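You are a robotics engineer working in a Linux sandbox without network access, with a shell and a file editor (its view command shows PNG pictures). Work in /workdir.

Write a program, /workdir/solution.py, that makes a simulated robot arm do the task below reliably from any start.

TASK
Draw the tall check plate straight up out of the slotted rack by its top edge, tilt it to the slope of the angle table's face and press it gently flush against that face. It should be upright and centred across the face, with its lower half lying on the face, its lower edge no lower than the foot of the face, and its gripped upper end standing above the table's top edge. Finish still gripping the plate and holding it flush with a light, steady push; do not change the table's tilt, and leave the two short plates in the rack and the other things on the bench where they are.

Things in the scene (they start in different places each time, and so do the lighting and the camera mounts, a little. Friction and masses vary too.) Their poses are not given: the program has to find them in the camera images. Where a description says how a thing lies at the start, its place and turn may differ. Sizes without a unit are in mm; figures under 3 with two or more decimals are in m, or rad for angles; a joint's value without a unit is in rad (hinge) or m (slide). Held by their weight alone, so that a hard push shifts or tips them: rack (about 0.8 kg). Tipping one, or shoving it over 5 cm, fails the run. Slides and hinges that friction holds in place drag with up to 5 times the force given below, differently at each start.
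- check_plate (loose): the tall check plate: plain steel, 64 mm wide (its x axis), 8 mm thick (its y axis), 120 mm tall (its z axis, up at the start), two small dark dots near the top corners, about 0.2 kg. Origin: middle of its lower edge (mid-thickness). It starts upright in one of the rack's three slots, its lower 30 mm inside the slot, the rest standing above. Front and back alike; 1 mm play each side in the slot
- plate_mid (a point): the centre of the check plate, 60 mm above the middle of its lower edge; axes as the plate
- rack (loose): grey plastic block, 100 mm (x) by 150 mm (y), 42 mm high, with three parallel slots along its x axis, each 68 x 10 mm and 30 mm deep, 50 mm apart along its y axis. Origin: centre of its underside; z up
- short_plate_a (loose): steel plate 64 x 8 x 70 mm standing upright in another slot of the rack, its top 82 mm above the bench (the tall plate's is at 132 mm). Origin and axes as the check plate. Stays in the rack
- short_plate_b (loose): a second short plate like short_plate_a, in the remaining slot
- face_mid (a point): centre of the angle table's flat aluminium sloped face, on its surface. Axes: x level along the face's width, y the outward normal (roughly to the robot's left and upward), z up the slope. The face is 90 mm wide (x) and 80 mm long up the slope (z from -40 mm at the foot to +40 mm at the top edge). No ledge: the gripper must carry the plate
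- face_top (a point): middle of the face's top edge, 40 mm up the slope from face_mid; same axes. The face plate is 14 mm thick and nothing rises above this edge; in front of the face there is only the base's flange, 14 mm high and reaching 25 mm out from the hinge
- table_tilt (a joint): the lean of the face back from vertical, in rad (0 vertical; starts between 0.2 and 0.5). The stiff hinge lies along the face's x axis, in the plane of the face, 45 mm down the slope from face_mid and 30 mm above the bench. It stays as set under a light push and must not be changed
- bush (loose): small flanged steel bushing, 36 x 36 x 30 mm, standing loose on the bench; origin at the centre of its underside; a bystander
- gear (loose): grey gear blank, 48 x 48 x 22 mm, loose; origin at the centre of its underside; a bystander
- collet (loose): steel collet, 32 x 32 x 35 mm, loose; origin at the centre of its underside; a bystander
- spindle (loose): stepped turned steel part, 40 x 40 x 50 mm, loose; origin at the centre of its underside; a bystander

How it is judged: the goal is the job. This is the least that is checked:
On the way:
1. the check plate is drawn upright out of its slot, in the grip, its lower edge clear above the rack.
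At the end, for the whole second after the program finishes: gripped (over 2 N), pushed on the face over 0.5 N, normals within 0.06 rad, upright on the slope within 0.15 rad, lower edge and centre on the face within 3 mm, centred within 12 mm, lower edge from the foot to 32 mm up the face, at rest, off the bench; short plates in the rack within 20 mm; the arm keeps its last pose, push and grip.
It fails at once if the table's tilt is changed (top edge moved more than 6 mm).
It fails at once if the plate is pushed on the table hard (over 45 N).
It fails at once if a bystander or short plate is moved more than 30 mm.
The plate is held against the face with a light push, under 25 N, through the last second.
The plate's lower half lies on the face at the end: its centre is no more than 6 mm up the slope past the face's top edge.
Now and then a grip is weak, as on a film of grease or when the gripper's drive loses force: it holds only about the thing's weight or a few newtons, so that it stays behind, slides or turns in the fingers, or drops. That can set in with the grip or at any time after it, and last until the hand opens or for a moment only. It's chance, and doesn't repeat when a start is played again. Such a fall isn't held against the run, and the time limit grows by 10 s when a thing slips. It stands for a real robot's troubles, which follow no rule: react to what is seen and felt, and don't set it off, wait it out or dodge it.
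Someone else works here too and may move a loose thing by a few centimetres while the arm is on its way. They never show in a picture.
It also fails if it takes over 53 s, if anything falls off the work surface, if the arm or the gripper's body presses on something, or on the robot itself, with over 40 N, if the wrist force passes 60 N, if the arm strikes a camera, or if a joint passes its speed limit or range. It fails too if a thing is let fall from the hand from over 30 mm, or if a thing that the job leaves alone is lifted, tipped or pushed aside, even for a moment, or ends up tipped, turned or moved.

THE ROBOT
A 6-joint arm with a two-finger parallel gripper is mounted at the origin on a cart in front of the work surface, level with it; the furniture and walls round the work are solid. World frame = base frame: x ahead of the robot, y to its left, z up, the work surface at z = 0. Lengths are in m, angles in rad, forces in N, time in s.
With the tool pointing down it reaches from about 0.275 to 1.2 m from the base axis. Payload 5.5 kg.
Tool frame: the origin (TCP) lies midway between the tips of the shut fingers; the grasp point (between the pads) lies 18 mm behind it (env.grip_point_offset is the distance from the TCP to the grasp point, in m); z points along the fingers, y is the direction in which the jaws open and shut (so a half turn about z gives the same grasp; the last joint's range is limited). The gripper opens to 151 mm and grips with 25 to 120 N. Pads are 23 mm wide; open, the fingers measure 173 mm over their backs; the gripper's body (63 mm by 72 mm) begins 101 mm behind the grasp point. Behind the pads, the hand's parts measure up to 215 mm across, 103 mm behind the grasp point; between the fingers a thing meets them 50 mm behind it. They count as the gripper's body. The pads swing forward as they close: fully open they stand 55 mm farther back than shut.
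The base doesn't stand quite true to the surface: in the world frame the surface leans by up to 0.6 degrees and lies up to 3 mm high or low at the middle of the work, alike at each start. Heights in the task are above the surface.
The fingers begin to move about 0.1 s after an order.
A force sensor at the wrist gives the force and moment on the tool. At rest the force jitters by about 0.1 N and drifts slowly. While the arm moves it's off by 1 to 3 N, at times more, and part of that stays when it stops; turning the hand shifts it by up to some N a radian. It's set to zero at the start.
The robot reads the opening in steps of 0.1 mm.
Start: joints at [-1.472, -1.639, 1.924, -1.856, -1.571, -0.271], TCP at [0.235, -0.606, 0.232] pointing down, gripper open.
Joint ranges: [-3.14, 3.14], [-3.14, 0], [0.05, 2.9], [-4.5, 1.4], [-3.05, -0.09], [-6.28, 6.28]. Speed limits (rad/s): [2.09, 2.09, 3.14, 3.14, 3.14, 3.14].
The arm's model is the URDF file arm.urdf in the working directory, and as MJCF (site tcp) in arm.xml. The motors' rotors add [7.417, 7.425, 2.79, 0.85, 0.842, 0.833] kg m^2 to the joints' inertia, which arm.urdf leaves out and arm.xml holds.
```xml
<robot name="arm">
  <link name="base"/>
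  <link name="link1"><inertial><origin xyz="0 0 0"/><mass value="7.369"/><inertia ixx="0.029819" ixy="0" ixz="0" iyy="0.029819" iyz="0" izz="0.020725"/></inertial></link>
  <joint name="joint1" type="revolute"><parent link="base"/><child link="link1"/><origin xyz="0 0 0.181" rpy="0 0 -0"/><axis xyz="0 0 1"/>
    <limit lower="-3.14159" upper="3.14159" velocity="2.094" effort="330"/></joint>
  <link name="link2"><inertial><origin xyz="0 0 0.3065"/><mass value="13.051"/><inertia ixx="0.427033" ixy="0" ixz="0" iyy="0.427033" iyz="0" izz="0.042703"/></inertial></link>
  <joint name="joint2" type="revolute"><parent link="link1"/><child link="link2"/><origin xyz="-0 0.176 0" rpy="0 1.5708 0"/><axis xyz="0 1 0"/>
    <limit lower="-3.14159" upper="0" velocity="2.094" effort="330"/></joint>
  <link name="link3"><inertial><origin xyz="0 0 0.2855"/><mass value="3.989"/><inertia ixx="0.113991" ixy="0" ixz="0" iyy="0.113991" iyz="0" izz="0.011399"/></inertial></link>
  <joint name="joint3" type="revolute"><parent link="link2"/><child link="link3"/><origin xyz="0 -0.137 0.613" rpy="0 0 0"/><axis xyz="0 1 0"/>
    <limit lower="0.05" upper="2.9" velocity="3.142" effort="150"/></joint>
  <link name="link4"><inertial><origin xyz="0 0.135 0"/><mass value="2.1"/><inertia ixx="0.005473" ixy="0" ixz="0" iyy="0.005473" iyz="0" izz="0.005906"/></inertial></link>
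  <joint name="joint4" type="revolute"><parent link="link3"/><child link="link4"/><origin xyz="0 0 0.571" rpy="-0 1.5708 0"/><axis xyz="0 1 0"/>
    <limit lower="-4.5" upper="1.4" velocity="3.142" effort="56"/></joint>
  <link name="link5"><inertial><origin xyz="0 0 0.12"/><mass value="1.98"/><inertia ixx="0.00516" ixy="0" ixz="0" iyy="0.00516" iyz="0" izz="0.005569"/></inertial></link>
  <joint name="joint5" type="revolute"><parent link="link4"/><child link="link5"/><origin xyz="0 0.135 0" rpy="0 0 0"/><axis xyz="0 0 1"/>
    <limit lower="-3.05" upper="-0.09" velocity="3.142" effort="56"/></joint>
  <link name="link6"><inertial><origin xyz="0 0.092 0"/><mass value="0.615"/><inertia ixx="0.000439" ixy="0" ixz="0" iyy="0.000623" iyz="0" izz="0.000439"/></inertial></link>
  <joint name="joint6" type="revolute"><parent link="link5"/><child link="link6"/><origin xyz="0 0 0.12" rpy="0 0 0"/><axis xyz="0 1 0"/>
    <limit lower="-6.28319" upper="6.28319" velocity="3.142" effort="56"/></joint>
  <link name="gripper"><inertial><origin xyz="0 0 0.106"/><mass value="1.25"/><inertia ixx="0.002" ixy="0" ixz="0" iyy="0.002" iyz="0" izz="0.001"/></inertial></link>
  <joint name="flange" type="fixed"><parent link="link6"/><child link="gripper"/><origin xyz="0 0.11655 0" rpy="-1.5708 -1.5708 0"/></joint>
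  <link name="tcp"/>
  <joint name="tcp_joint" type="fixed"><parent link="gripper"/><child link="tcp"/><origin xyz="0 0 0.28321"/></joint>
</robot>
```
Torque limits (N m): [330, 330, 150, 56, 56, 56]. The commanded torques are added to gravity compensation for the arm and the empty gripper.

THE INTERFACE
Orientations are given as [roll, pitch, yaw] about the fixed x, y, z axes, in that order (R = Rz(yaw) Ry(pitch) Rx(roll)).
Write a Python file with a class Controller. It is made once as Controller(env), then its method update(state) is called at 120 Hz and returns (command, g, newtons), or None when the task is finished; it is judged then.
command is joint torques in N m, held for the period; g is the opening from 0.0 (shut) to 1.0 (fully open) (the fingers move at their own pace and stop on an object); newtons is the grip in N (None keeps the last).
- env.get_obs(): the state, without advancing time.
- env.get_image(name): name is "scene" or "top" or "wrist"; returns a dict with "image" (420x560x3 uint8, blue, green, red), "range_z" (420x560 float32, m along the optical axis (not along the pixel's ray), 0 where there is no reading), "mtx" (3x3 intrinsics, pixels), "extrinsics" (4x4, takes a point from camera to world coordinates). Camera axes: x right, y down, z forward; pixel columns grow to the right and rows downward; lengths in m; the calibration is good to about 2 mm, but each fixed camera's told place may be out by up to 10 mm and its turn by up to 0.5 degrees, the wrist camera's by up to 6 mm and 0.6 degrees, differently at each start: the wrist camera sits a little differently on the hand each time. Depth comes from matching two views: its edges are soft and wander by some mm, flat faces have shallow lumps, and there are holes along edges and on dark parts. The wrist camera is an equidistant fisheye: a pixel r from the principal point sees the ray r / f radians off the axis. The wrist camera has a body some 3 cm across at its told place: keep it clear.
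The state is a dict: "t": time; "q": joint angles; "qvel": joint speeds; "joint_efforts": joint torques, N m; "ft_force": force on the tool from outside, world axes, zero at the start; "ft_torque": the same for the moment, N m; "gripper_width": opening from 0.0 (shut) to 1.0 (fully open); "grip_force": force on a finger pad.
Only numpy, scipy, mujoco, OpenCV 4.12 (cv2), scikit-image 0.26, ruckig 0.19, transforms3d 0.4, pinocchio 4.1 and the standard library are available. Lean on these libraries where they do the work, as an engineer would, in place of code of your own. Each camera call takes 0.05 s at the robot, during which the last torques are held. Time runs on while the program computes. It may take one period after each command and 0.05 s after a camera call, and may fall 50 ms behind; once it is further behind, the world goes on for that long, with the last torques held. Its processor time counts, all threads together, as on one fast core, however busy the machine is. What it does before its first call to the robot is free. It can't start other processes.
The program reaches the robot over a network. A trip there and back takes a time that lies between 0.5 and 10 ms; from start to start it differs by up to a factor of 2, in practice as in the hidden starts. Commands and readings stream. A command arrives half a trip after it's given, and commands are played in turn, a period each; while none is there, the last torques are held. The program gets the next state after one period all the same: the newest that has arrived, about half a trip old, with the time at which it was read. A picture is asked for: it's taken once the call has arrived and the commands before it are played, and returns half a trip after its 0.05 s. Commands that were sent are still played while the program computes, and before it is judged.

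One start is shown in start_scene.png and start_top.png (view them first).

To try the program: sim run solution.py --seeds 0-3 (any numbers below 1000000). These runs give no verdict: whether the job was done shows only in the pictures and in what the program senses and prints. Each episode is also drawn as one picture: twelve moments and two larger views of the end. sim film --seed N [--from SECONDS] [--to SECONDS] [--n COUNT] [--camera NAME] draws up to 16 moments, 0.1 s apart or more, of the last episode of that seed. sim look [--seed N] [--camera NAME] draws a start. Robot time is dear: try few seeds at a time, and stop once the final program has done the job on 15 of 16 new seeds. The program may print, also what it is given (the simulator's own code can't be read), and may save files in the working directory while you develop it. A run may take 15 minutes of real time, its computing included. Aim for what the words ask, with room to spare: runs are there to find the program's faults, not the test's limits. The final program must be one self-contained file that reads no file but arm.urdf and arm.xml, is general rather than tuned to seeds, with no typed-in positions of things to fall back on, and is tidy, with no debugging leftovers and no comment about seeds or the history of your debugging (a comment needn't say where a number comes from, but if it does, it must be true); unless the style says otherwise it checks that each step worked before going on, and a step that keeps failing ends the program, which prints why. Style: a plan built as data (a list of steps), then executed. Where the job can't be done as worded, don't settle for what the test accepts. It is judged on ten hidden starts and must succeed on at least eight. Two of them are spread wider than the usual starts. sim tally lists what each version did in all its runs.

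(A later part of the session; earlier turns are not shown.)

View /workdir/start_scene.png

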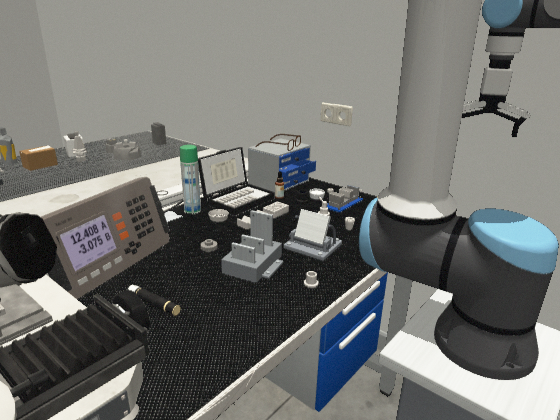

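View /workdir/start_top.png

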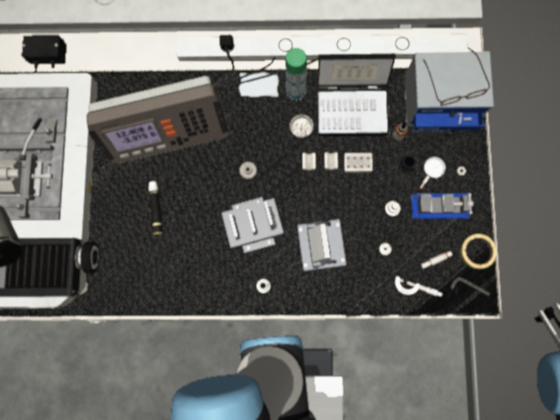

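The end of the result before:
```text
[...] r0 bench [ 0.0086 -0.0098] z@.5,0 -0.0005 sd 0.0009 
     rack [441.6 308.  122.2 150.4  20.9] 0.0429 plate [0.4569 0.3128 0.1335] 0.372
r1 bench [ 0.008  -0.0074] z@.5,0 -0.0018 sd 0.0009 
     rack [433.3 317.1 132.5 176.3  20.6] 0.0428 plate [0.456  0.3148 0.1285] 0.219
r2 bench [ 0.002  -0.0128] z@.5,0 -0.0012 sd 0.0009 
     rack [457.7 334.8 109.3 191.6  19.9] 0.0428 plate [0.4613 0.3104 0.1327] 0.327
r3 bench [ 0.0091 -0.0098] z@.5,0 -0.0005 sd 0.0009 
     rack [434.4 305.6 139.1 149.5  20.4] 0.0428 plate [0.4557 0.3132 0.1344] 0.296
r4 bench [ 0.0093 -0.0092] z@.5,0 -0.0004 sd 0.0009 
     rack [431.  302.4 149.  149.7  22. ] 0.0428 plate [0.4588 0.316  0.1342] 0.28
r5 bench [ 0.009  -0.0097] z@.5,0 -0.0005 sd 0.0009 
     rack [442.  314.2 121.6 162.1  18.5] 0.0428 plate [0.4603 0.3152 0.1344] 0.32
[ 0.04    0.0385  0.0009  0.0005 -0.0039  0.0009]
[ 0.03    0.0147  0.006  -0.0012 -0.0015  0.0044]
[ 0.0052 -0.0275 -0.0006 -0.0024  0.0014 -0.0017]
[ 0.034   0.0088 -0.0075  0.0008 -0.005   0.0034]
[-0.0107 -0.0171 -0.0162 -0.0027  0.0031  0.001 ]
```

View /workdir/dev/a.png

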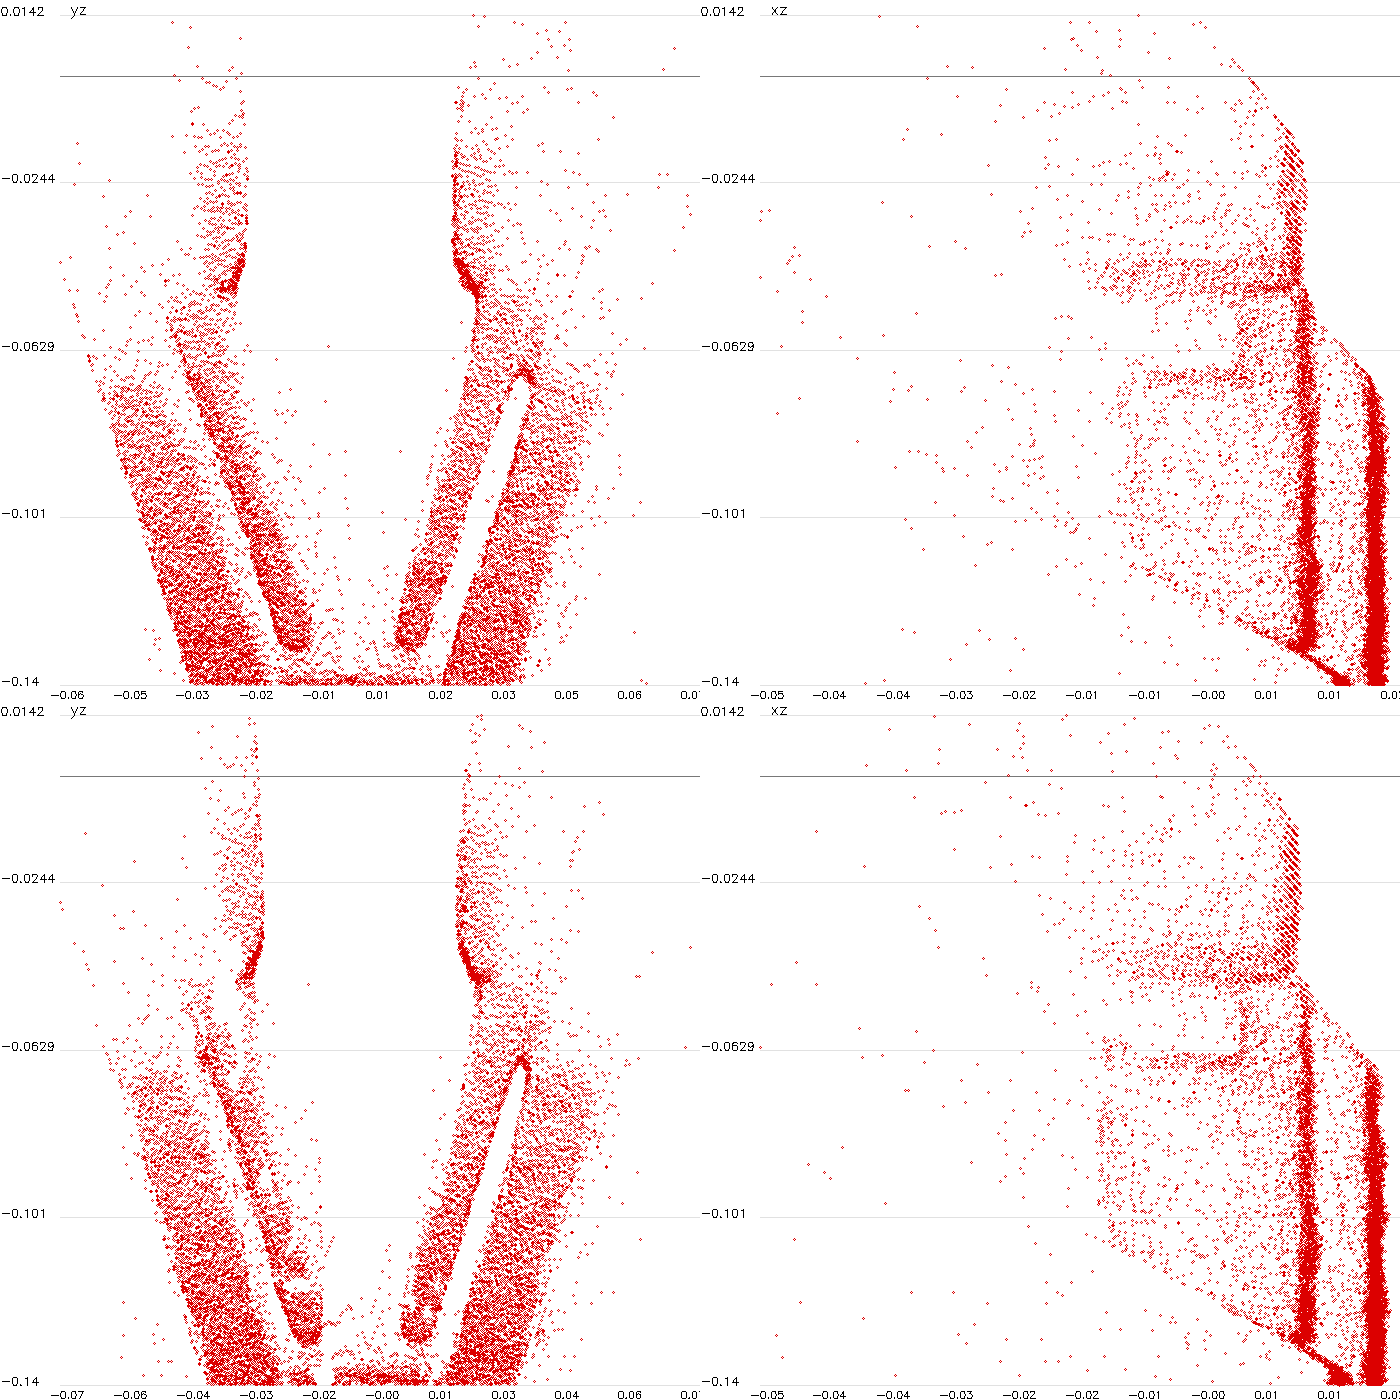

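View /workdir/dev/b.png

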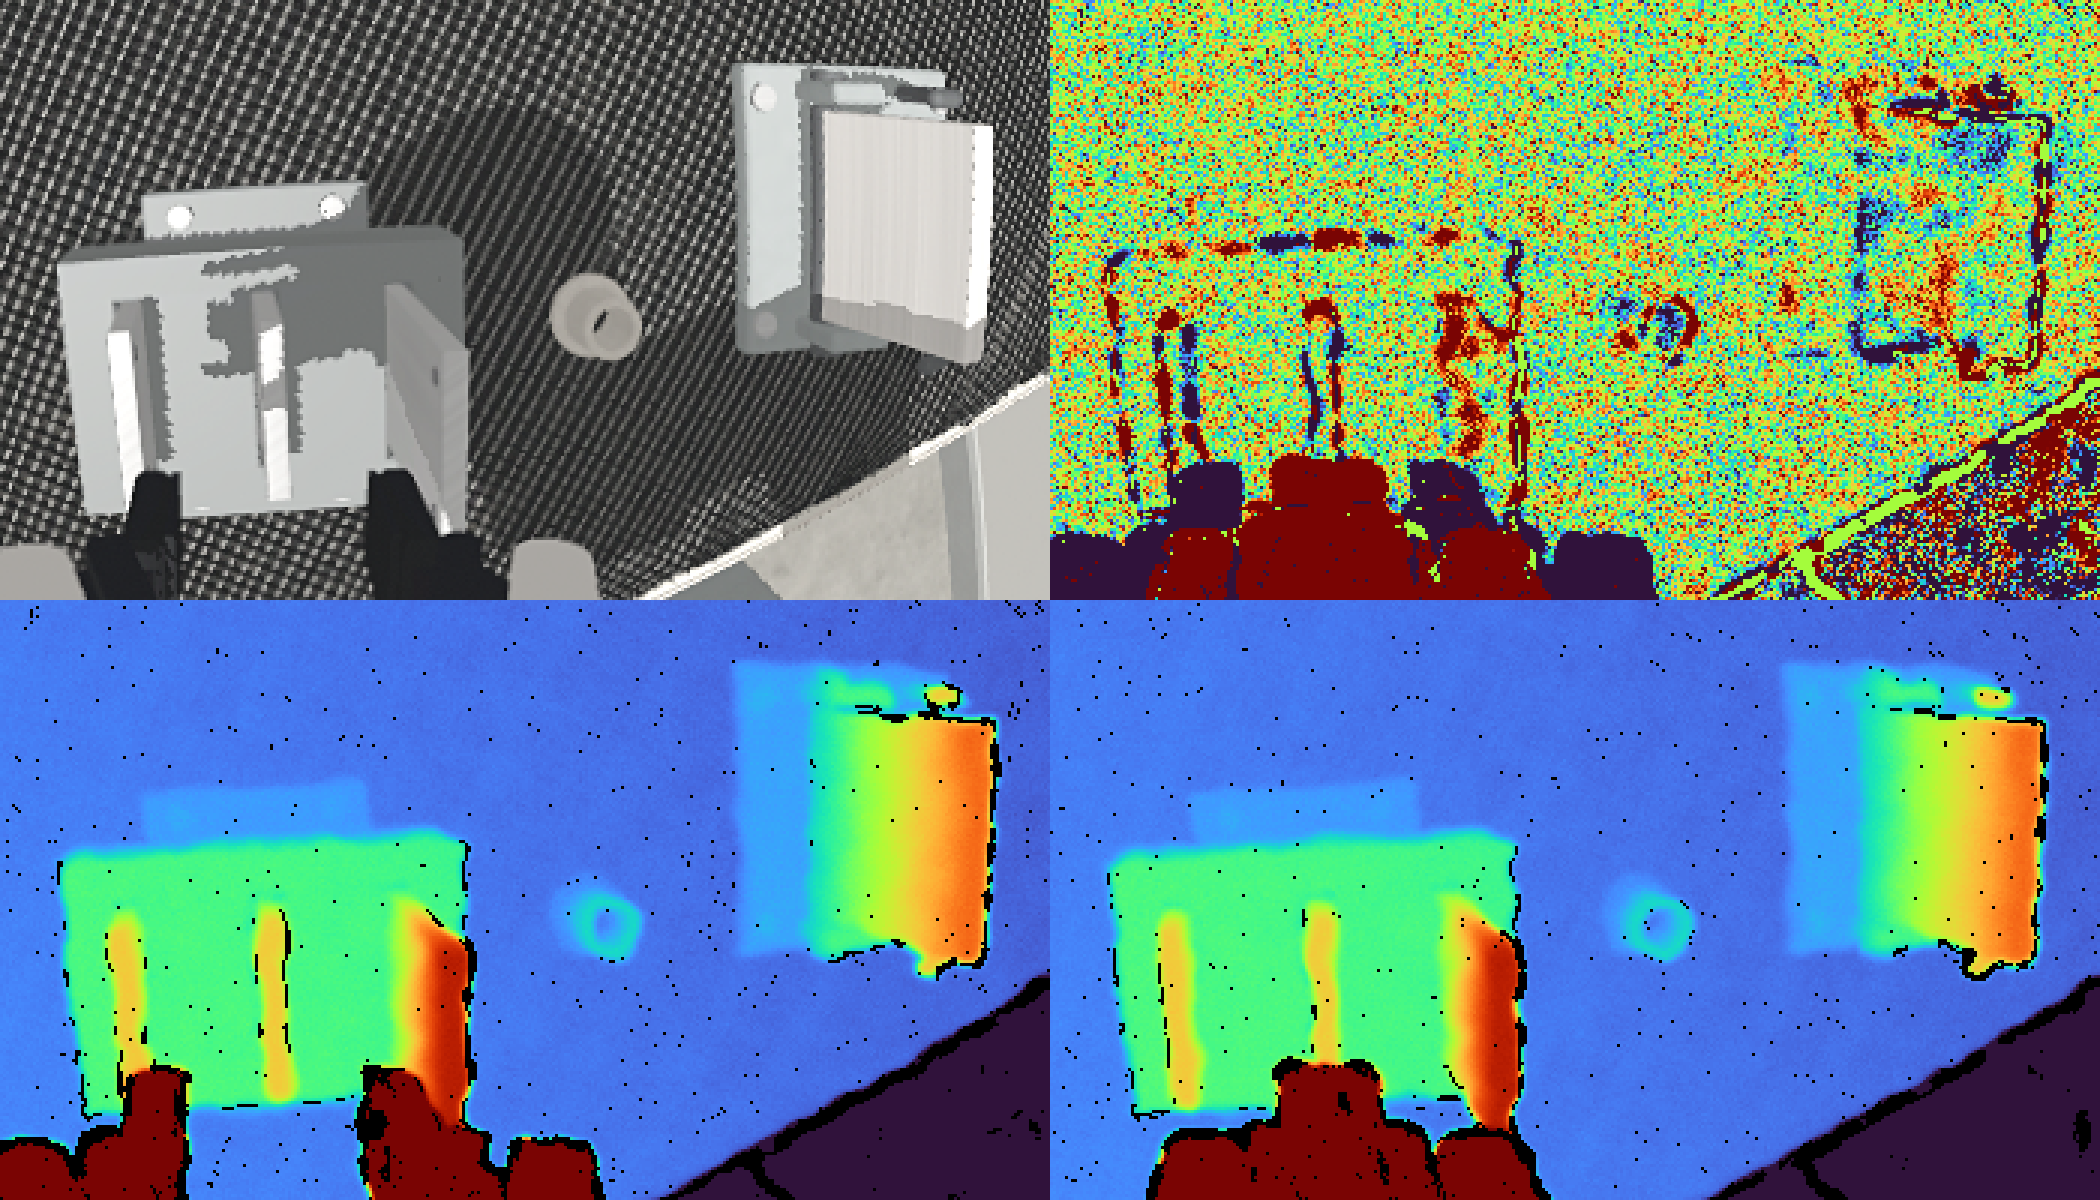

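```bash
cd /workdir; cat > solution.py <<'E'
"""Draw the tall check plate out of its rack and hold it flush on the angle table."""
from collections import Counter, deque
from dataclasses import dataclass
from typing import Callable, NamedTuple, Optional

import cv2
import numpy as np
import pinocchio as pin
from scipy import ndimage
from scipy.optimize import least_squares

cv2.setNumThreads(1)

# The robot.
DT = 1 / 120
ROTOR_INERTIA = np.array([7.417, 7.425, 2.79, 0.85, 0.842, 0.833])
JOINT_DRAG = np.array([5.0, 5.0, 2.0, 0.55, 0.55, 0.55])
FULL_OPENING = 0.151
LINK_SIDE = 0.019

# The things.
PLATE_WIDTH, PLATE_THICKNESS, PLATE_HEIGHT = 0.064, 0.008, 0.120
PLATE_WEIGHT = 2.0
RACK_HEIGHT, SLOT_FLOOR, SHORT_PLATE_TOP = 0.042, 0.012, 0.082
FACE_WIDTH, FACE_LENGTH = 0.090, 0.080
HINGE_HEIGHT, HINGE_TO_MID = 0.030, 0.045

# How the job is done.
READY_OPENING = 0.045
GRIP_FORCE = 80.0
GRIP_DEPTH = 0.036
FOOT_MARGIN = 0.012
PUSH = 6.0


class StepFailed(Exception):
    """A step's check did not hold."""


def require(condition, reason):
    if not condition:
        raise StepFailed(reason)


# ---------------------------------------------------------------- geometry

def pose(rotation, position):
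    frame = np.eye(4)
    frame[:3, :3], frame[:3, 3] = rotation, position
    return frame


def shift(x=0.0, y=0.0, z=0.0):
    return pose(np.eye(3), (x, y, z))


def turn(x=0.0, y=0.0, z=0.0):
    return pose(pin.rpy.rpyToMatrix(float(x), float(y), float(z)), 0.0)


def unit(vector):
    return vector / np.linalg.norm(vector)


def local(frame, points):
    """World points in the coordinates of a frame."""
    return (points - frame[:3, 3]) @ frame[:3, :3]


def offset(start, goal):
    """Translation and rotation vector from one frame to another, in world axes."""
    return np.r_[goal[:3, 3] - start[:3, 3], pin.log3(goal[:3, :3] @ start[:3, :3].T)]


def principal_axes(points):
    """Centroid, and directions (columns) from least to most spread."""
    return points.mean(0), np.linalg.eigh(np.cov(points.T))[1]


def span(values):
    """Middle and length of the interval that evenly spread values fill."""
    low, high = np.percentile(values, [2, 98])
    return (low + high) / 2, (high - low) / 0.96


inv = np.linalg.inv
DOWN = turn(x=np.pi)
TOP_GRIP = shift(z=PLATE_HEIGHT - GRIP_DEPTH) @ DOWN  # the tool in the plate's frame


# -------------------------------------------------------------- perception

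def point_image(shots, fisheye):
    """World point of each pixel (NaN if unseen), from the median depth of the shots."""
    depths = np.sort([shot["range_z"] for shot in shots], axis=0)
    count = (depths > 0).sum(0)
    depth = np.take_along_axis(depths, (len(shots) - 1 - count // 2)[None], 0)[0]
    depth[2 * count < len(shots)] = np.nan
    mtx, camera = shots[-1]["mtx"], shots[-1]["extrinsics"]
    rows, columns = np.indices(depth.shape)
    x, y = (columns - mtx[0, 2]) / mtx[0, 0], (rows - mtx[1, 2]) / mtx[1, 1]
    reach = depth
    if fisheye:
        angle = np.hypot(x, y) + 1e-9
        reach = depth * np.tan(angle) / angle
    return np.stack([x * reach, y * reach, depth], -1) @ camera[:3, :3].T + camera[:3, 3]


def fit_bench(points):
    """A frame on the work surface, z along its normal, close to the world frame."""
    near = points[(abs(points[..., 2]) < 0.035)][::7]
    require(len(near) > 200, "the bench is not in view")
    flat = near[abs(near[:, 2] - np.median(near[:, 2])) < 0.015]
    for tolerance in (0.008, 0.005, 0.004, 0.003):
        centre, axes = principal_axes(flat)
        normal = axes[:, 0] * np.sign(axes[2, 0])
        flat = near[abs((near - centre) @ normal) < tolerance]
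    return shift(z=centre @ normal / normal[2]) @ turn(x=-normal[1], y=normal[0])


def blobs(mask, least):
    """Masks of the connected regions with at least so many pixels, largest first."""
    labels, _ = ndimage.label(mask)
    sizes = np.bincount(labels.ravel())
    return [labels == k for k in np.argsort(-sizes) if k and sizes[k] >= least]


def rack_relief(x, y):
    """Heights of the rack and its plates, and the area in which to compare them."""
    block = (abs(x) < 0.05) & (abs(y) < 0.075)
    plates = block & (abs(x) < PLATE_WIDTH / 2) & (abs((y + 0.025) % 0.05 - 0.025) < 0.006)
    return np.where(plates, SHORT_PLATE_TOP, RACK_HEIGHT * block), (abs(x) < 0.08) & (abs(y) < 0.105)


def table_relief(x, y):
    """Heights of the angle table at a middling tilt, and the area in which to compare them."""
    base = (abs(x) < 0.06) & (abs(y + 0.01) < 0.055)
    face = (abs(x) < FACE_WIDTH / 2) & (y > -0.028) & (y < 0.016)
    slope = np.minimum(0.072 - y / np.tan(0.35), 0.108)
    return np.where(face, slope, 0.014 * base), (abs(x) < 0.08) & (abs(y + 0.01) < 0.075)


class HeightMap:
    """Heights over the bench within the arm's reach, on a grid."""
    CELL, CORNER, SHAPE, HALF = 0.006, np.array([0.15, -0.75]), (160, 250), 22

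    def __init__(self, points):
        cells = np.floor((points[:, :2] - self.CORNER) / self.CELL).astype(int)
        inside = ((cells >= 0) & (cells < self.SHAPE)).all(1)
        heights = np.full(self.SHAPE, -np.inf)
        np.maximum.at(heights, tuple(cells[inside].T), points[inside, 2])
        nearest = ndimage.distance_transform_edt(np.isinf(heights), return_distances=False, return_indices=True)
        self.heights = np.maximum(heights[tuple(nearest)], 0).astype(np.float32)

    def match(self, relief, ceiling):
        """The frame at which a relief fits best, and the rms misfit of heights below a ceiling."""
        x, y = np.mgrid[-self.HALF:self.HALF + 1, -self.HALF:self.HALF + 1] * self.CELL
        yaws, misfits = np.linspace(-1.5, 1.5, 21), []
        for yaw in yaws:
            heights, area = relief(np.cos(yaw) * x + np.sin(yaw) * y, np.cos(yaw) * y - np.sin(yaw) * x)
            heights = cv2.GaussianBlur(heights.astype(np.float32), (0, 0), 1.0)
            misfits.append(cv2.matchTemplate(np.minimum(self.heights, ceiling), np.minimum(heights, ceiling),
                                             cv2.TM_SQDIFF, mask=area.astype(np.float32)) / area.sum())
        misfits = np.array(misfits)
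        best, *cell = np.unravel_index(misfits.argmin(), misfits.shape)
        centre = self.CORNER + (np.array(cell) + self.HALF + 0.5) * self.CELL
        return shift(*centre) @ turn(z=yaws[best]), np.sqrt(misfits.min())


def mount_error(points):
    """How far the wrist camera misplaces the half-open fingers (points in the tool frame)."""
    x, y, z = np.moveaxis(points, -1, 0)
    pads = y[(abs(x) < 0.02) & (abs(y) < 0.05) & (z > -0.04) & (z < -0.01)]
    sides = x[(abs(x - LINK_SIDE) < 0.012) & (abs(y) > 0.03) & (abs(y) < 0.06) & (z > -0.12) & (z < -0.075)]
    require(min((pads < 0).sum(), (pads > 0).sum(), len(sides)) > 30, "the fingers are not in view")
    middle = (np.percentile(pads[pads < 0], 92) + np.percentile(pads[pads > 0], 8)) / 2
    return np.array([np.percentile(sides, 65) - LINK_SIDE, middle, 0.0])


def fit_face(points, guess):
    """The frame face_mid, from points and a rough guess in the bench's frame."""
    x, y, z = np.moveaxis(local(guess, points), -1, 0)
    near = points[(abs(x) < 0.08) & (abs(y) < 0.06) & (z > 0.038) & (z < 0.12)]
    inner = points[(abs(x) < 0.025) & (abs(y) < 0.035) & (z > 0.055) & (z < 0.095)]
    for tolerance in (0.006, 0.004, 0.003, 0.003, 0.003):
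        require(len(inner) > 300, "the angle table's face is not in view")
        centre, axes = principal_axes(inner)
        normal = axes[:, 0] * np.sign(axes[:, 0] @ guess[:3, 1])
        across = unit(np.cross(normal, [0, 0, 1]))
        up = np.cross(across, normal)
        face = pose(np.c_[across, normal, up], centre + up * ((HINGE_HEIGHT - centre[2]) / up[2] + HINGE_TO_MID))
        x, y, z = local(face, near).T
        band = (abs(y) < tolerance) & (abs(z) < 0.032)
        require((band & (z > -0.015)).sum() > 300, "the angle table's face does not look flat")
        middle, width = span(x[band & (z > -0.015)])
        inner = near[band & (abs(x - middle) < 0.036)]
    require(abs(width - FACE_WIDTH) < 0.015 and 0.1 < np.arcsin(normal[2]) < 0.65,
            "what was taken for the angle table has the wrong shape")
    return face @ shift(x=middle)


def fit_standing_plate(points, guess):
    """The upright plate's frame, from its top edge; points and guess in the bench's frame."""
    top = SLOT_FLOOR + PLATE_HEIGHT
    x, y, z = np.moveaxis(points - [*guess[:2, 3], top], -1, 0)
    for blob in blobs((np.hypot(x, y) < 0.15) & (abs(z) < 0.008), 100):
        edge = points[blob][:, :2]
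        centre, axes = principal_axes(edge)
        along = axes[:, 1] * np.sign(axes[:, 1] @ guess[:2, 0])
        middle, length = span((edge - centre) @ along)
        if abs(length - PLATE_WIDTH) < 0.014 and span(edge @ axes[:, 0])[1] < 0.018:
            return shift(*(centre + middle * along), SLOT_FLOOR) @ turn(z=np.arctan2(along[1], along[0]))
    raise StepFailed("the tall plate is not standing in the rack")


# ----------------------------------------------------------------- control

@dataclass
class Compliance:
    """Springs, dampers and a steady wrench, all along the axes of a frame fixed to the tool."""
    frame: np.ndarray
    stiffness: tuple
    damping: tuple
    wrench: tuple = (0, 0, 0, 0, 0, 0)


class Arm:
    """Servo and motions. A motion is a generator that yields once per control period."""
    KP, KD, KI, COMPLIANT_KD = 400.0, 32.0, 1500.0, 3.0

    def __init__(self):
        self.model = pin.buildModelFromUrdf("arm.urdf")
        self.model.armature = ROTOR_INERTIA
        self.model.gravity.setZero()
        self.data = self.model.createData()
        self.tcp = self.model.getFrameId("tcp")
        self.state = self.q_ref = self.compliance = None
        self.v_ref, self.a_ref, self.trim = np.zeros((3, 6))
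        self.opening, self.grip_force = READY_OPENING, GRIP_FORCE
        self.load, self.load_centre = 0.0, np.eye(4)
        self.coasting = False
        self.torques, self.forces = deque(maxlen=30), deque(maxlen=5)

    def sense(self, state):
        self.state = state
        self.forces.append(state["ft_force"])
        if self.q_ref is None:
            self.q_ref = state["q"].copy()

    def fk(self, q):
        pin.framesForwardKinematics(self.model, self.data, q)
        return self.data.oMf[self.tcp].homogeneous

    def jacobian(self, q, frame=np.eye(4)):
        """Jacobian, in world axes, at the origin of a frame fixed to the tool."""
        jacobian = pin.computeFrameJacobian(self.model, self.data, q, self.tcp, pin.LOCAL_WORLD_ALIGNED)
        jacobian[:3] -= pin.skew(self.fk(q)[:3, :3] @ frame[:3, 3]) @ jacobian[3:]
        return jacobian

    def ik(self, goal, q):
        for _ in range(60):
            error = offset(self.fk(q), goal)
            if abs(error).max() < 1e-9:
                break
            step = np.linalg.solve(self.jacobian(q), error)
            q = q + step * min(1.0, 0.3 / abs(step).max())
        room = np.minimum(q - self.model.lowerPositionLimit, self.model.upperPositionLimit - q)
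        require(abs(error).max() < 1e-5 and room.min() > 0.08, "a pose is out of reach")
        return q

    @property
    def tool(self):
        return self.fk(self.state["q"])

    @property
    def force(self):
        return np.mean(self.forces, axis=0)

    @property
    def gap(self):
        return self.state["gripper_width"] * FULL_OPENING

    def command(self):
        q, v = self.state["q"], self.state["qvel"]
        torque = JOINT_DRAG * self.v_ref + self.load * self.jacobian(q, self.load_centre)[2]
        if self.compliance:
            torque += self.spring_torque(q, v)
            correction = self.COMPLIANT_KD * (self.v_ref - v)
        elif self.coasting:
            correction = self.trim
        else:
            self.trim = self.trim + self.KI * DT * (self.q_ref - q)
            correction = self.KP * (self.q_ref - q) + self.KD * (self.v_ref - v) + self.trim
        torque += pin.rnea(self.model, self.data, q, self.v_ref, self.a_ref + correction)
        self.torques.append(torque)
        return torque, self.opening / FULL_OPENING, self.grip_force

    def spring_torque(self, q, v):
        spring = self.compliance
        anchor = self.fk(self.q_ref) @ spring.frame
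        to_anchor = np.kron(np.eye(2), anchor[:3, :3].T)
        jacobian = to_anchor @ self.jacobian(q, spring.frame)
        stretch = to_anchor @ offset(self.fk(q) @ spring.frame, anchor)
        return jacobian.T @ (stretch * spring.stiffness + (jacobian @ (self.v_ref - v)) * spring.damping
                             + spring.wrench)

    def comply(self, compliance):
        """Turn compliant, or stiff again if given None, about the present pose."""
        self.compliance, self.q_ref, self.trim = compliance, self.state["q"].copy(), np.zeros(6)

    def wait(self, seconds):
        self.v_ref, self.a_ref = np.zeros((2, 6))
        for _ in range(round(seconds / DT)):
            yield

    def weigh(self):
        """The weight in the hand, from the torques that hold the arm still."""
        yield from self.wait(0.5)
        return np.linalg.solve(self.jacobian(self.q_ref).T, np.mean(self.torques, axis=0))[2]

    def follow(self, path, shares, guard=np.inf):
        """Track joint angles path(share). True if stopped by the wrist force changing by guard."""
        tare = self.force
        for share in shares:
            if np.linalg.norm(self.force - tare) > guard:
                self.q_ref = self.state["q"].copy()
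                yield from self.wait(DT)
                return True
            q = path(share)
            v = (q - self.q_ref) / DT
            self.q_ref, self.v_ref, self.a_ref = q, v, (v - self.v_ref) / DT
            yield
        yield from self.wait(DT)
        return False

    def line_to(self, goal):
        start = self.fk(self.q_ref)
        way = offset(start, goal)
        return lambda share: self.ik(
            pose(pin.exp3(share * way[3:]) @ start[:3, :3], start[:3, 3] + share * way[:3]), self.q_ref)

    def pace(self, goal, speed):
        """Minimum-jerk shares of the way to a goal, one per period, within speed and acceleration limits."""
        length = np.linalg.norm(offset(self.fk(self.q_ref), goal)[:3])
        angle = abs(self.ik(goal, self.q_ref) - self.q_ref).max()
        seconds = max(0.25, 1.875 * length / speed, np.sqrt(5.8 * length / (3 * speed)),
                      1.875 * angle / 1.3, np.sqrt(5.8 * angle / 4.0))
        u = np.linspace(0, 1, round(seconds / DT))
        return u ** 3 * (10 - 15 * u + 6 * u ** 2)

    def swing(self, goal):
        """Move along a straight line in joint space."""
        start, end = self.q_ref, self.ik(goal, self.q_ref)
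        yield from self.follow(lambda share: start + share * (end - start), self.pace(goal, 0.8))

    def move(self, goal, speed=0.35, guard=15.0):
        """Move the tool along a straight line that should be free."""
        blocked = yield from self.follow(self.line_to(goal), self.pace(goal, speed), guard)
        require(not blocked, "something is in the way")

    def feel(self, goal, speed=0.012, touch=2.5):
        """Creep towards a goal until something is touched. True if it was."""
        length = np.linalg.norm(offset(self.fk(self.q_ref), goal)[:3])
        t = np.arange(0, length / speed + 0.1, DT)
        yield from self.wait(0.1)
        return (yield from self.follow(self.line_to(goal), (t - 0.1 * np.tanh(t / 0.1)) * speed / length, touch))


# ----------------------------------------------------------------- the job

class Job:
    """The steps, and what they have found out. Each step checks its own outcome."""

    def __init__(self, env, arm):
        self.env, self.arm = env, arm
        self.camera_error = np.zeros(3)
        self.bench = self.rack = self.table = self.face = self.slot = self.held = None

    def look(self, camera="wrist", frames=5):
        arm, shots = self.arm, []
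        yield from arm.wait(0.1)
        for _ in range(frames):
            yield from arm.wait(0.025)
            arm.coasting = True
            yield
            shots.append(self.env.get_image(camera))
            arm.coasting = False
        if camera != "wrist":
            return point_image(shots, fisheye=False)
        return point_image(shots, fisheye=True) - arm.tool[:3, :3] @ self.camera_error

    def survey(self):
        points = yield from self.look("top", 3)
        points = points[np.isfinite(points[..., 2])]
        self.bench = fit_bench(points)
        heights = HeightMap(local(self.bench, points))
        self.rack, rack_misfit = heights.match(rack_relief, 0.07)
        self.table, table_misfit = heights.match(table_relief, 0.16)
        require(max(rack_misfit, table_misfit) < 0.025, "the rack or the angle table is not in view")

    def measure_face(self):
        arm = self.arm
        yield from arm.swing(self.table @ shift(x=-0.06, z=0.07) @ turn(x=-0.65) @ shift(z=0.15) @ DOWN)
        points = yield from self.look()
        error = mount_error(local(arm.tool, points))
        self.camera_error += error
        points -= arm.tool[:3, :3] @ error
        bench = fit_bench(points)
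        self.face = bench @ fit_face(local(bench, points), self.table)

    def sight_plate(self, guess, frames):
        points = yield from self.look(frames=frames)
        self.bench = fit_bench(points)
        self.slot = self.bench @ fit_standing_plate(local(self.bench, points), guess)

    def find_plate(self):
        yield from self.arm.move(self.rack @ shift(x=-0.05, z=0.2) @ DOWN)
        yield from self.sight_plate(self.rack, 3)

    def straddle_plate(self):
        arm = self.arm
        yield from arm.move(self.slot @ shift(z=GRIP_DEPTH + 0.02) @ TOP_GRIP @ shift(y=0.01))
        yield from self.sight_plate(self.slot, 5)
        yield from arm.move(self.slot @ TOP_GRIP @ shift(y=0.008), speed=0.12, guard=6.0)
        yield from self.sight_plate(self.slot, 7)
        yield from arm.move(self.slot @ TOP_GRIP, speed=0.12, guard=6.0)

    def grip_plate(self):
        arm = self.arm
        self.held = inv(TOP_GRIP)
        arm.comply(Compliance(self.held @ shift(z=0.02), (500, 150, 1500, 100, 100, 3), (80, 80, 200, 10, 10, 1)))
        for arm.opening in np.linspace(0.018, 0.0, 90):
            yield
        yield from arm.wait(0.4)
        arm.comply(None)
        require(abs(arm.gap - PLATE_THICKNESS) < 0.003, "the fingers did not close on the plate")

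    def draw_plate(self):
        arm = self.arm
        arm.load, arm.load_centre = PLATE_WEIGHT, self.held @ shift(z=PLATE_HEIGHT / 2)
        yield from arm.move(arm.tool @ shift(z=-0.1), speed=0.15, guard=9.0)
        weight = yield from arm.weigh()
        print('weight', weight)
        yield from self.look()
        yield from self.look("scene", 3)

    def seat(self):
        return self.face @ shift(y=PLATE_THICKNESS / 2, z=FOOT_MARGIN - FACE_LENGTH / 2)

    def carry_plate(self):
        arm = self.arm
        yield from arm.move(shift(z=0.05) @ self.seat() @ shift(y=0.035) @ inv(self.held))
        yield from self.look()
        yield from self.look("scene", 3)

    def touch_face(self):
        arm = self.arm
        yield from arm.move(self.seat() @ shift(y=0.01) @ inv(self.held), speed=0.12, guard=6.0)
        touched = yield from arm.feel(self.seat() @ shift(y=-0.012) @ inv(self.held))
        require(touched, "the plate did not meet the face")

    def press_flush(self):
        arm = self.arm
        patch = self.held @ shift(y=-PLATE_THICKNESS / 2, z=(FACE_LENGTH - FOOT_MARGIN) / 2)
        arm.comply(Compliance(patch, (800, 100, 800, 0.5, 100, 0.5), (80, 80, 150, 0, 10, 1), (0, -PUSH, 0, 0, 0, 0)))
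        for _ in range(10):
            print((offset(np.eye(4), inv(self.seat()) @ arm.tool @ self.held)*1000).round(1), (arm.force @ self.face[:3, :3]).round(1))
            yield from arm.wait(0.4)
        yield from self.look()


class Step(NamedTuple):
    action: Callable
    on_failure: Optional[Callable] = None
    tries: int = 1


PLAN = [Step(a) for a in (Job.survey, Job.measure_face, Job.find_plate, Job.straddle_plate, Job.grip_plate,
                          Job.draw_plate, Job.carry_plate, Job.touch_face, Job.press_flush)]


def execute(plan, job):
    for step in plan:
        try:
            yield from step.action(job)
        except StepFailed as reason:
            print(step.action.__name__, reason)
            return


class Controller:
    def __init__(self, env):
        self.arm = Arm()
        self.job = Job(env, self.arm)
        self.run = execute(PLAN, self.job)

    def update(self, state):
        self.arm.sense(state)
        try:
            next(self.run)
        except StopIteration:
            return None
        return self.arm.command()
E
cat > dev/tail.py <<'E'

# ---- dev logging
import pickle, time, functools
np.set_printoptions(precision=4, suppress=True, linewidth=170)
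LOOKS=[];LOG=[];CUR=['']
def _wrap(a):
    @functools.wraps(a)
    def f(job):
        CUR[0]=a.__name__
        print('%.2f'%job.arm.state['t'],a.__name__)
        return (yield from a(job))
    return f
_W={s.action:_wrap(s.action) for s in PLAN}
PLAN[:]=[type(s)(*[_W.get(x,x) if callable(x) else x for x in s]) for s in PLAN]
_pi=point_image
def point_image(shots,fisheye):
    j=JOB[0]
    LOOKS.append(dict(shots=[dict(s,image=s['image'] if i==0 else None) for i,s in enumerate(shots)],fish=fisheye,tool=j.arm.tool,t=j.arm.state['t'],step=CUR[0],job={k:np.copy(v) for k,v in vars(j).items() if isinstance(v,np.ndarray)}))
    return _pi(shots,fisheye)
JOB=[None]
_C=Controller
class Controller(_C):
    def update(s,st):
        JOB[0]=s.job
        r=_C.update(s,st)
        if r is not None and 'fault' in globals(): r=fault(s,st,r)
        if r is not None: LOG.append(dict(st,tau=r[0],qr=s.arm.q_ref,p=s.arm.tool[:3,3],step=CUR[0]))
        if r is None or st['t']>globals().get('TMAX',61):
            fn='/workdir/dev/log_%d.pkl'%(time.time()*1e6%1e9);print('LOGFILE',fn)
            pickle.dump((LOOKS,LOG),open(fn,'wb'));return None
        return r
E
cat > dev/run.sh <<'E'
#!/bin/bash
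# usage: run.sh seeds [fault file]
cd /workdir; cat solution.py dev/tail.py $2 > dev/prog.py
sim run dev/prog.py --seeds $1 | tee dev/out.txt | grep -v LOGFILE
awk '/^seed [0-9]+:/{s=$2;sub(":","",s)} /LOGFILE/{system("mv "$2" dev/L"s".pkl")}' dev/out.txt
cat dev/out.txt >> dev/history.txt
E
chmod +x dev/run.sh; cat > dev/t.py <<'E'
import sys;sys.path.insert(0,'.')
from solution import *
import pickle,time
for i in range(4):
    d=pickle.load(open(f'dev/s{i}.pkl','rb'));t=time.time();P=point_image([d['top']]*3,False);P=P[np.isfinite(P[...,2])];b=fit_bench(P);H=HeightMap(local(b,P))
    for r,c in((rack_relief,.07),(table_relief,.16)):
        T,m=H.match(r,c);h=H.heights.copy();i,j=((T[:2,3]-H.CORNER)/H.CELL).astype(int);H.heights[i-15:i+15,j-15:j+15]=0;T2,m2=H.match(r,c);H.heights=h
        print(T[:2,3],np.arctan2(T[1,0],T[0,0]).round(2),m,T2[:2,3],m2)
for s in (0,1):
    pics,log=pickle.load(open(f'dev/e1_{s}.pkl','rb'))
    for k in('t2','r0','r1','r2','r3'):
        d=pics[k+'_wrist'];print(mount_error(local(d['T'],point_image([d],True))).round(4))
E
python dev/t.py && dev/run.sh 0-3
```

```text
[0.513 0.159] -0.45 0.011221089955830505 [ 0.459 -0.117] 0.014155220265219544
[ 0.465 -0.093] -0.3 0.014709725531718986 [ 0.627 -0.429] 0.018165101468097432
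[0.453 0.327] 0.3 0.012367392100647785 [ 0.591 -0.147] 0.013790911428139927
[ 0.585 -0.129] -0.15 0.015664218250104337 [ 0.597 -0.471] 0.017483873040532512
[0.561 0.147] -0.3 0.010624030159854712 [ 0.603 -0.147] 0.013888879382393613
[ 0.603 -0.135] -0.15 0.0148395259497035 [ 0.627 -0.477] 0.018305608492366777
[0.567 0.153] 0.0 0.010608285894059417 [ 0.507 -0.123] 0.013966919433339033
[ 0.507 -0.117] -0.3 0.015107751363457229 [ 0.627 -0.489] 0.01862745660359385
[-0.0009  0.0006  0.    ]
[-0.0009  0.0011  0.    ]
[-0.0009  0.0008  0.    ]
[-0.0009  0.0007  0.    ]
[-0.0009  0.0011  0.    ]
[-0.0008 -0.004   0.    ]
[-0.0007 -0.0042  0.    ]
[-0.0008 -0.0044  0.    ]
[-0.0008 -0.0045  0.    ]
[-0.0008 -0.0045  0.    ]
seed 0: ran (10.34 s, 0.12 s of it while the program computed)
  peaks (forces smoothed over 0.04 s; joint_speed as a share of its limit): {'wrist_N': 7.24, 'joint_speed': 0.62}
  printed:
    0.00 survey
    0.30 measure_face
    3.27 find_plate
    4.61 straddle_plate
    7.89 grip_plate
    grip_plate the fingers did not close on the plate
seed 1: ran (11.19 s, 0.13 s of it while the program computed)
  peaks (forces smoothed over 0.04 s; joint_speed as a share of its limit): {'wrist_N': 7.31, 'joint_speed': 0.62}
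  printed:
    0.00 survey
    0.30 measure_face
    3.17 find_plate
    5.52 straddle_plate
    8.74 grip_plate
    grip_plate the fingers did not close on the plate
seed 2: ran (10.36 s, 0.12 s of it while the program computed)
  peaks (forces smoothed over 0.04 s; joint_speed as a share of its limit): {'wrist_N': 7.43, 'joint_speed': 0.62}
  printed:
    0.00 survey
    0.30 measure_face
    3.15 find_plate
    4.60 straddle_plate
    7.91 grip_plate
    grip_plate the fingers did not close on the plate
seed 3: ran (10.22 s, 0.13 s of it while the program computed)
  peaks (forces smoothed over 0.04 s; joint_speed as a share of its limit): {'wrist_N': 8.12, 'joint_speed': 0.62}
  printed:
    0.00 survey
    0.30 measure_face
    3.18 find_plate
    4.53 straddle_plate
    7.78 grip_plate
    grip_plate the fingers did not close on the plate
seed 0 drawn, picture: /workdir/pics/film_10_0.png
seed 1 drawn, picture: /workdir/pics/film_10_1.png
seed 2 drawn, picture: /workdir/pics/film_10_2.png
seed 3 drawn, picture: /workdir/pics/film_10_3.png
4 run
```

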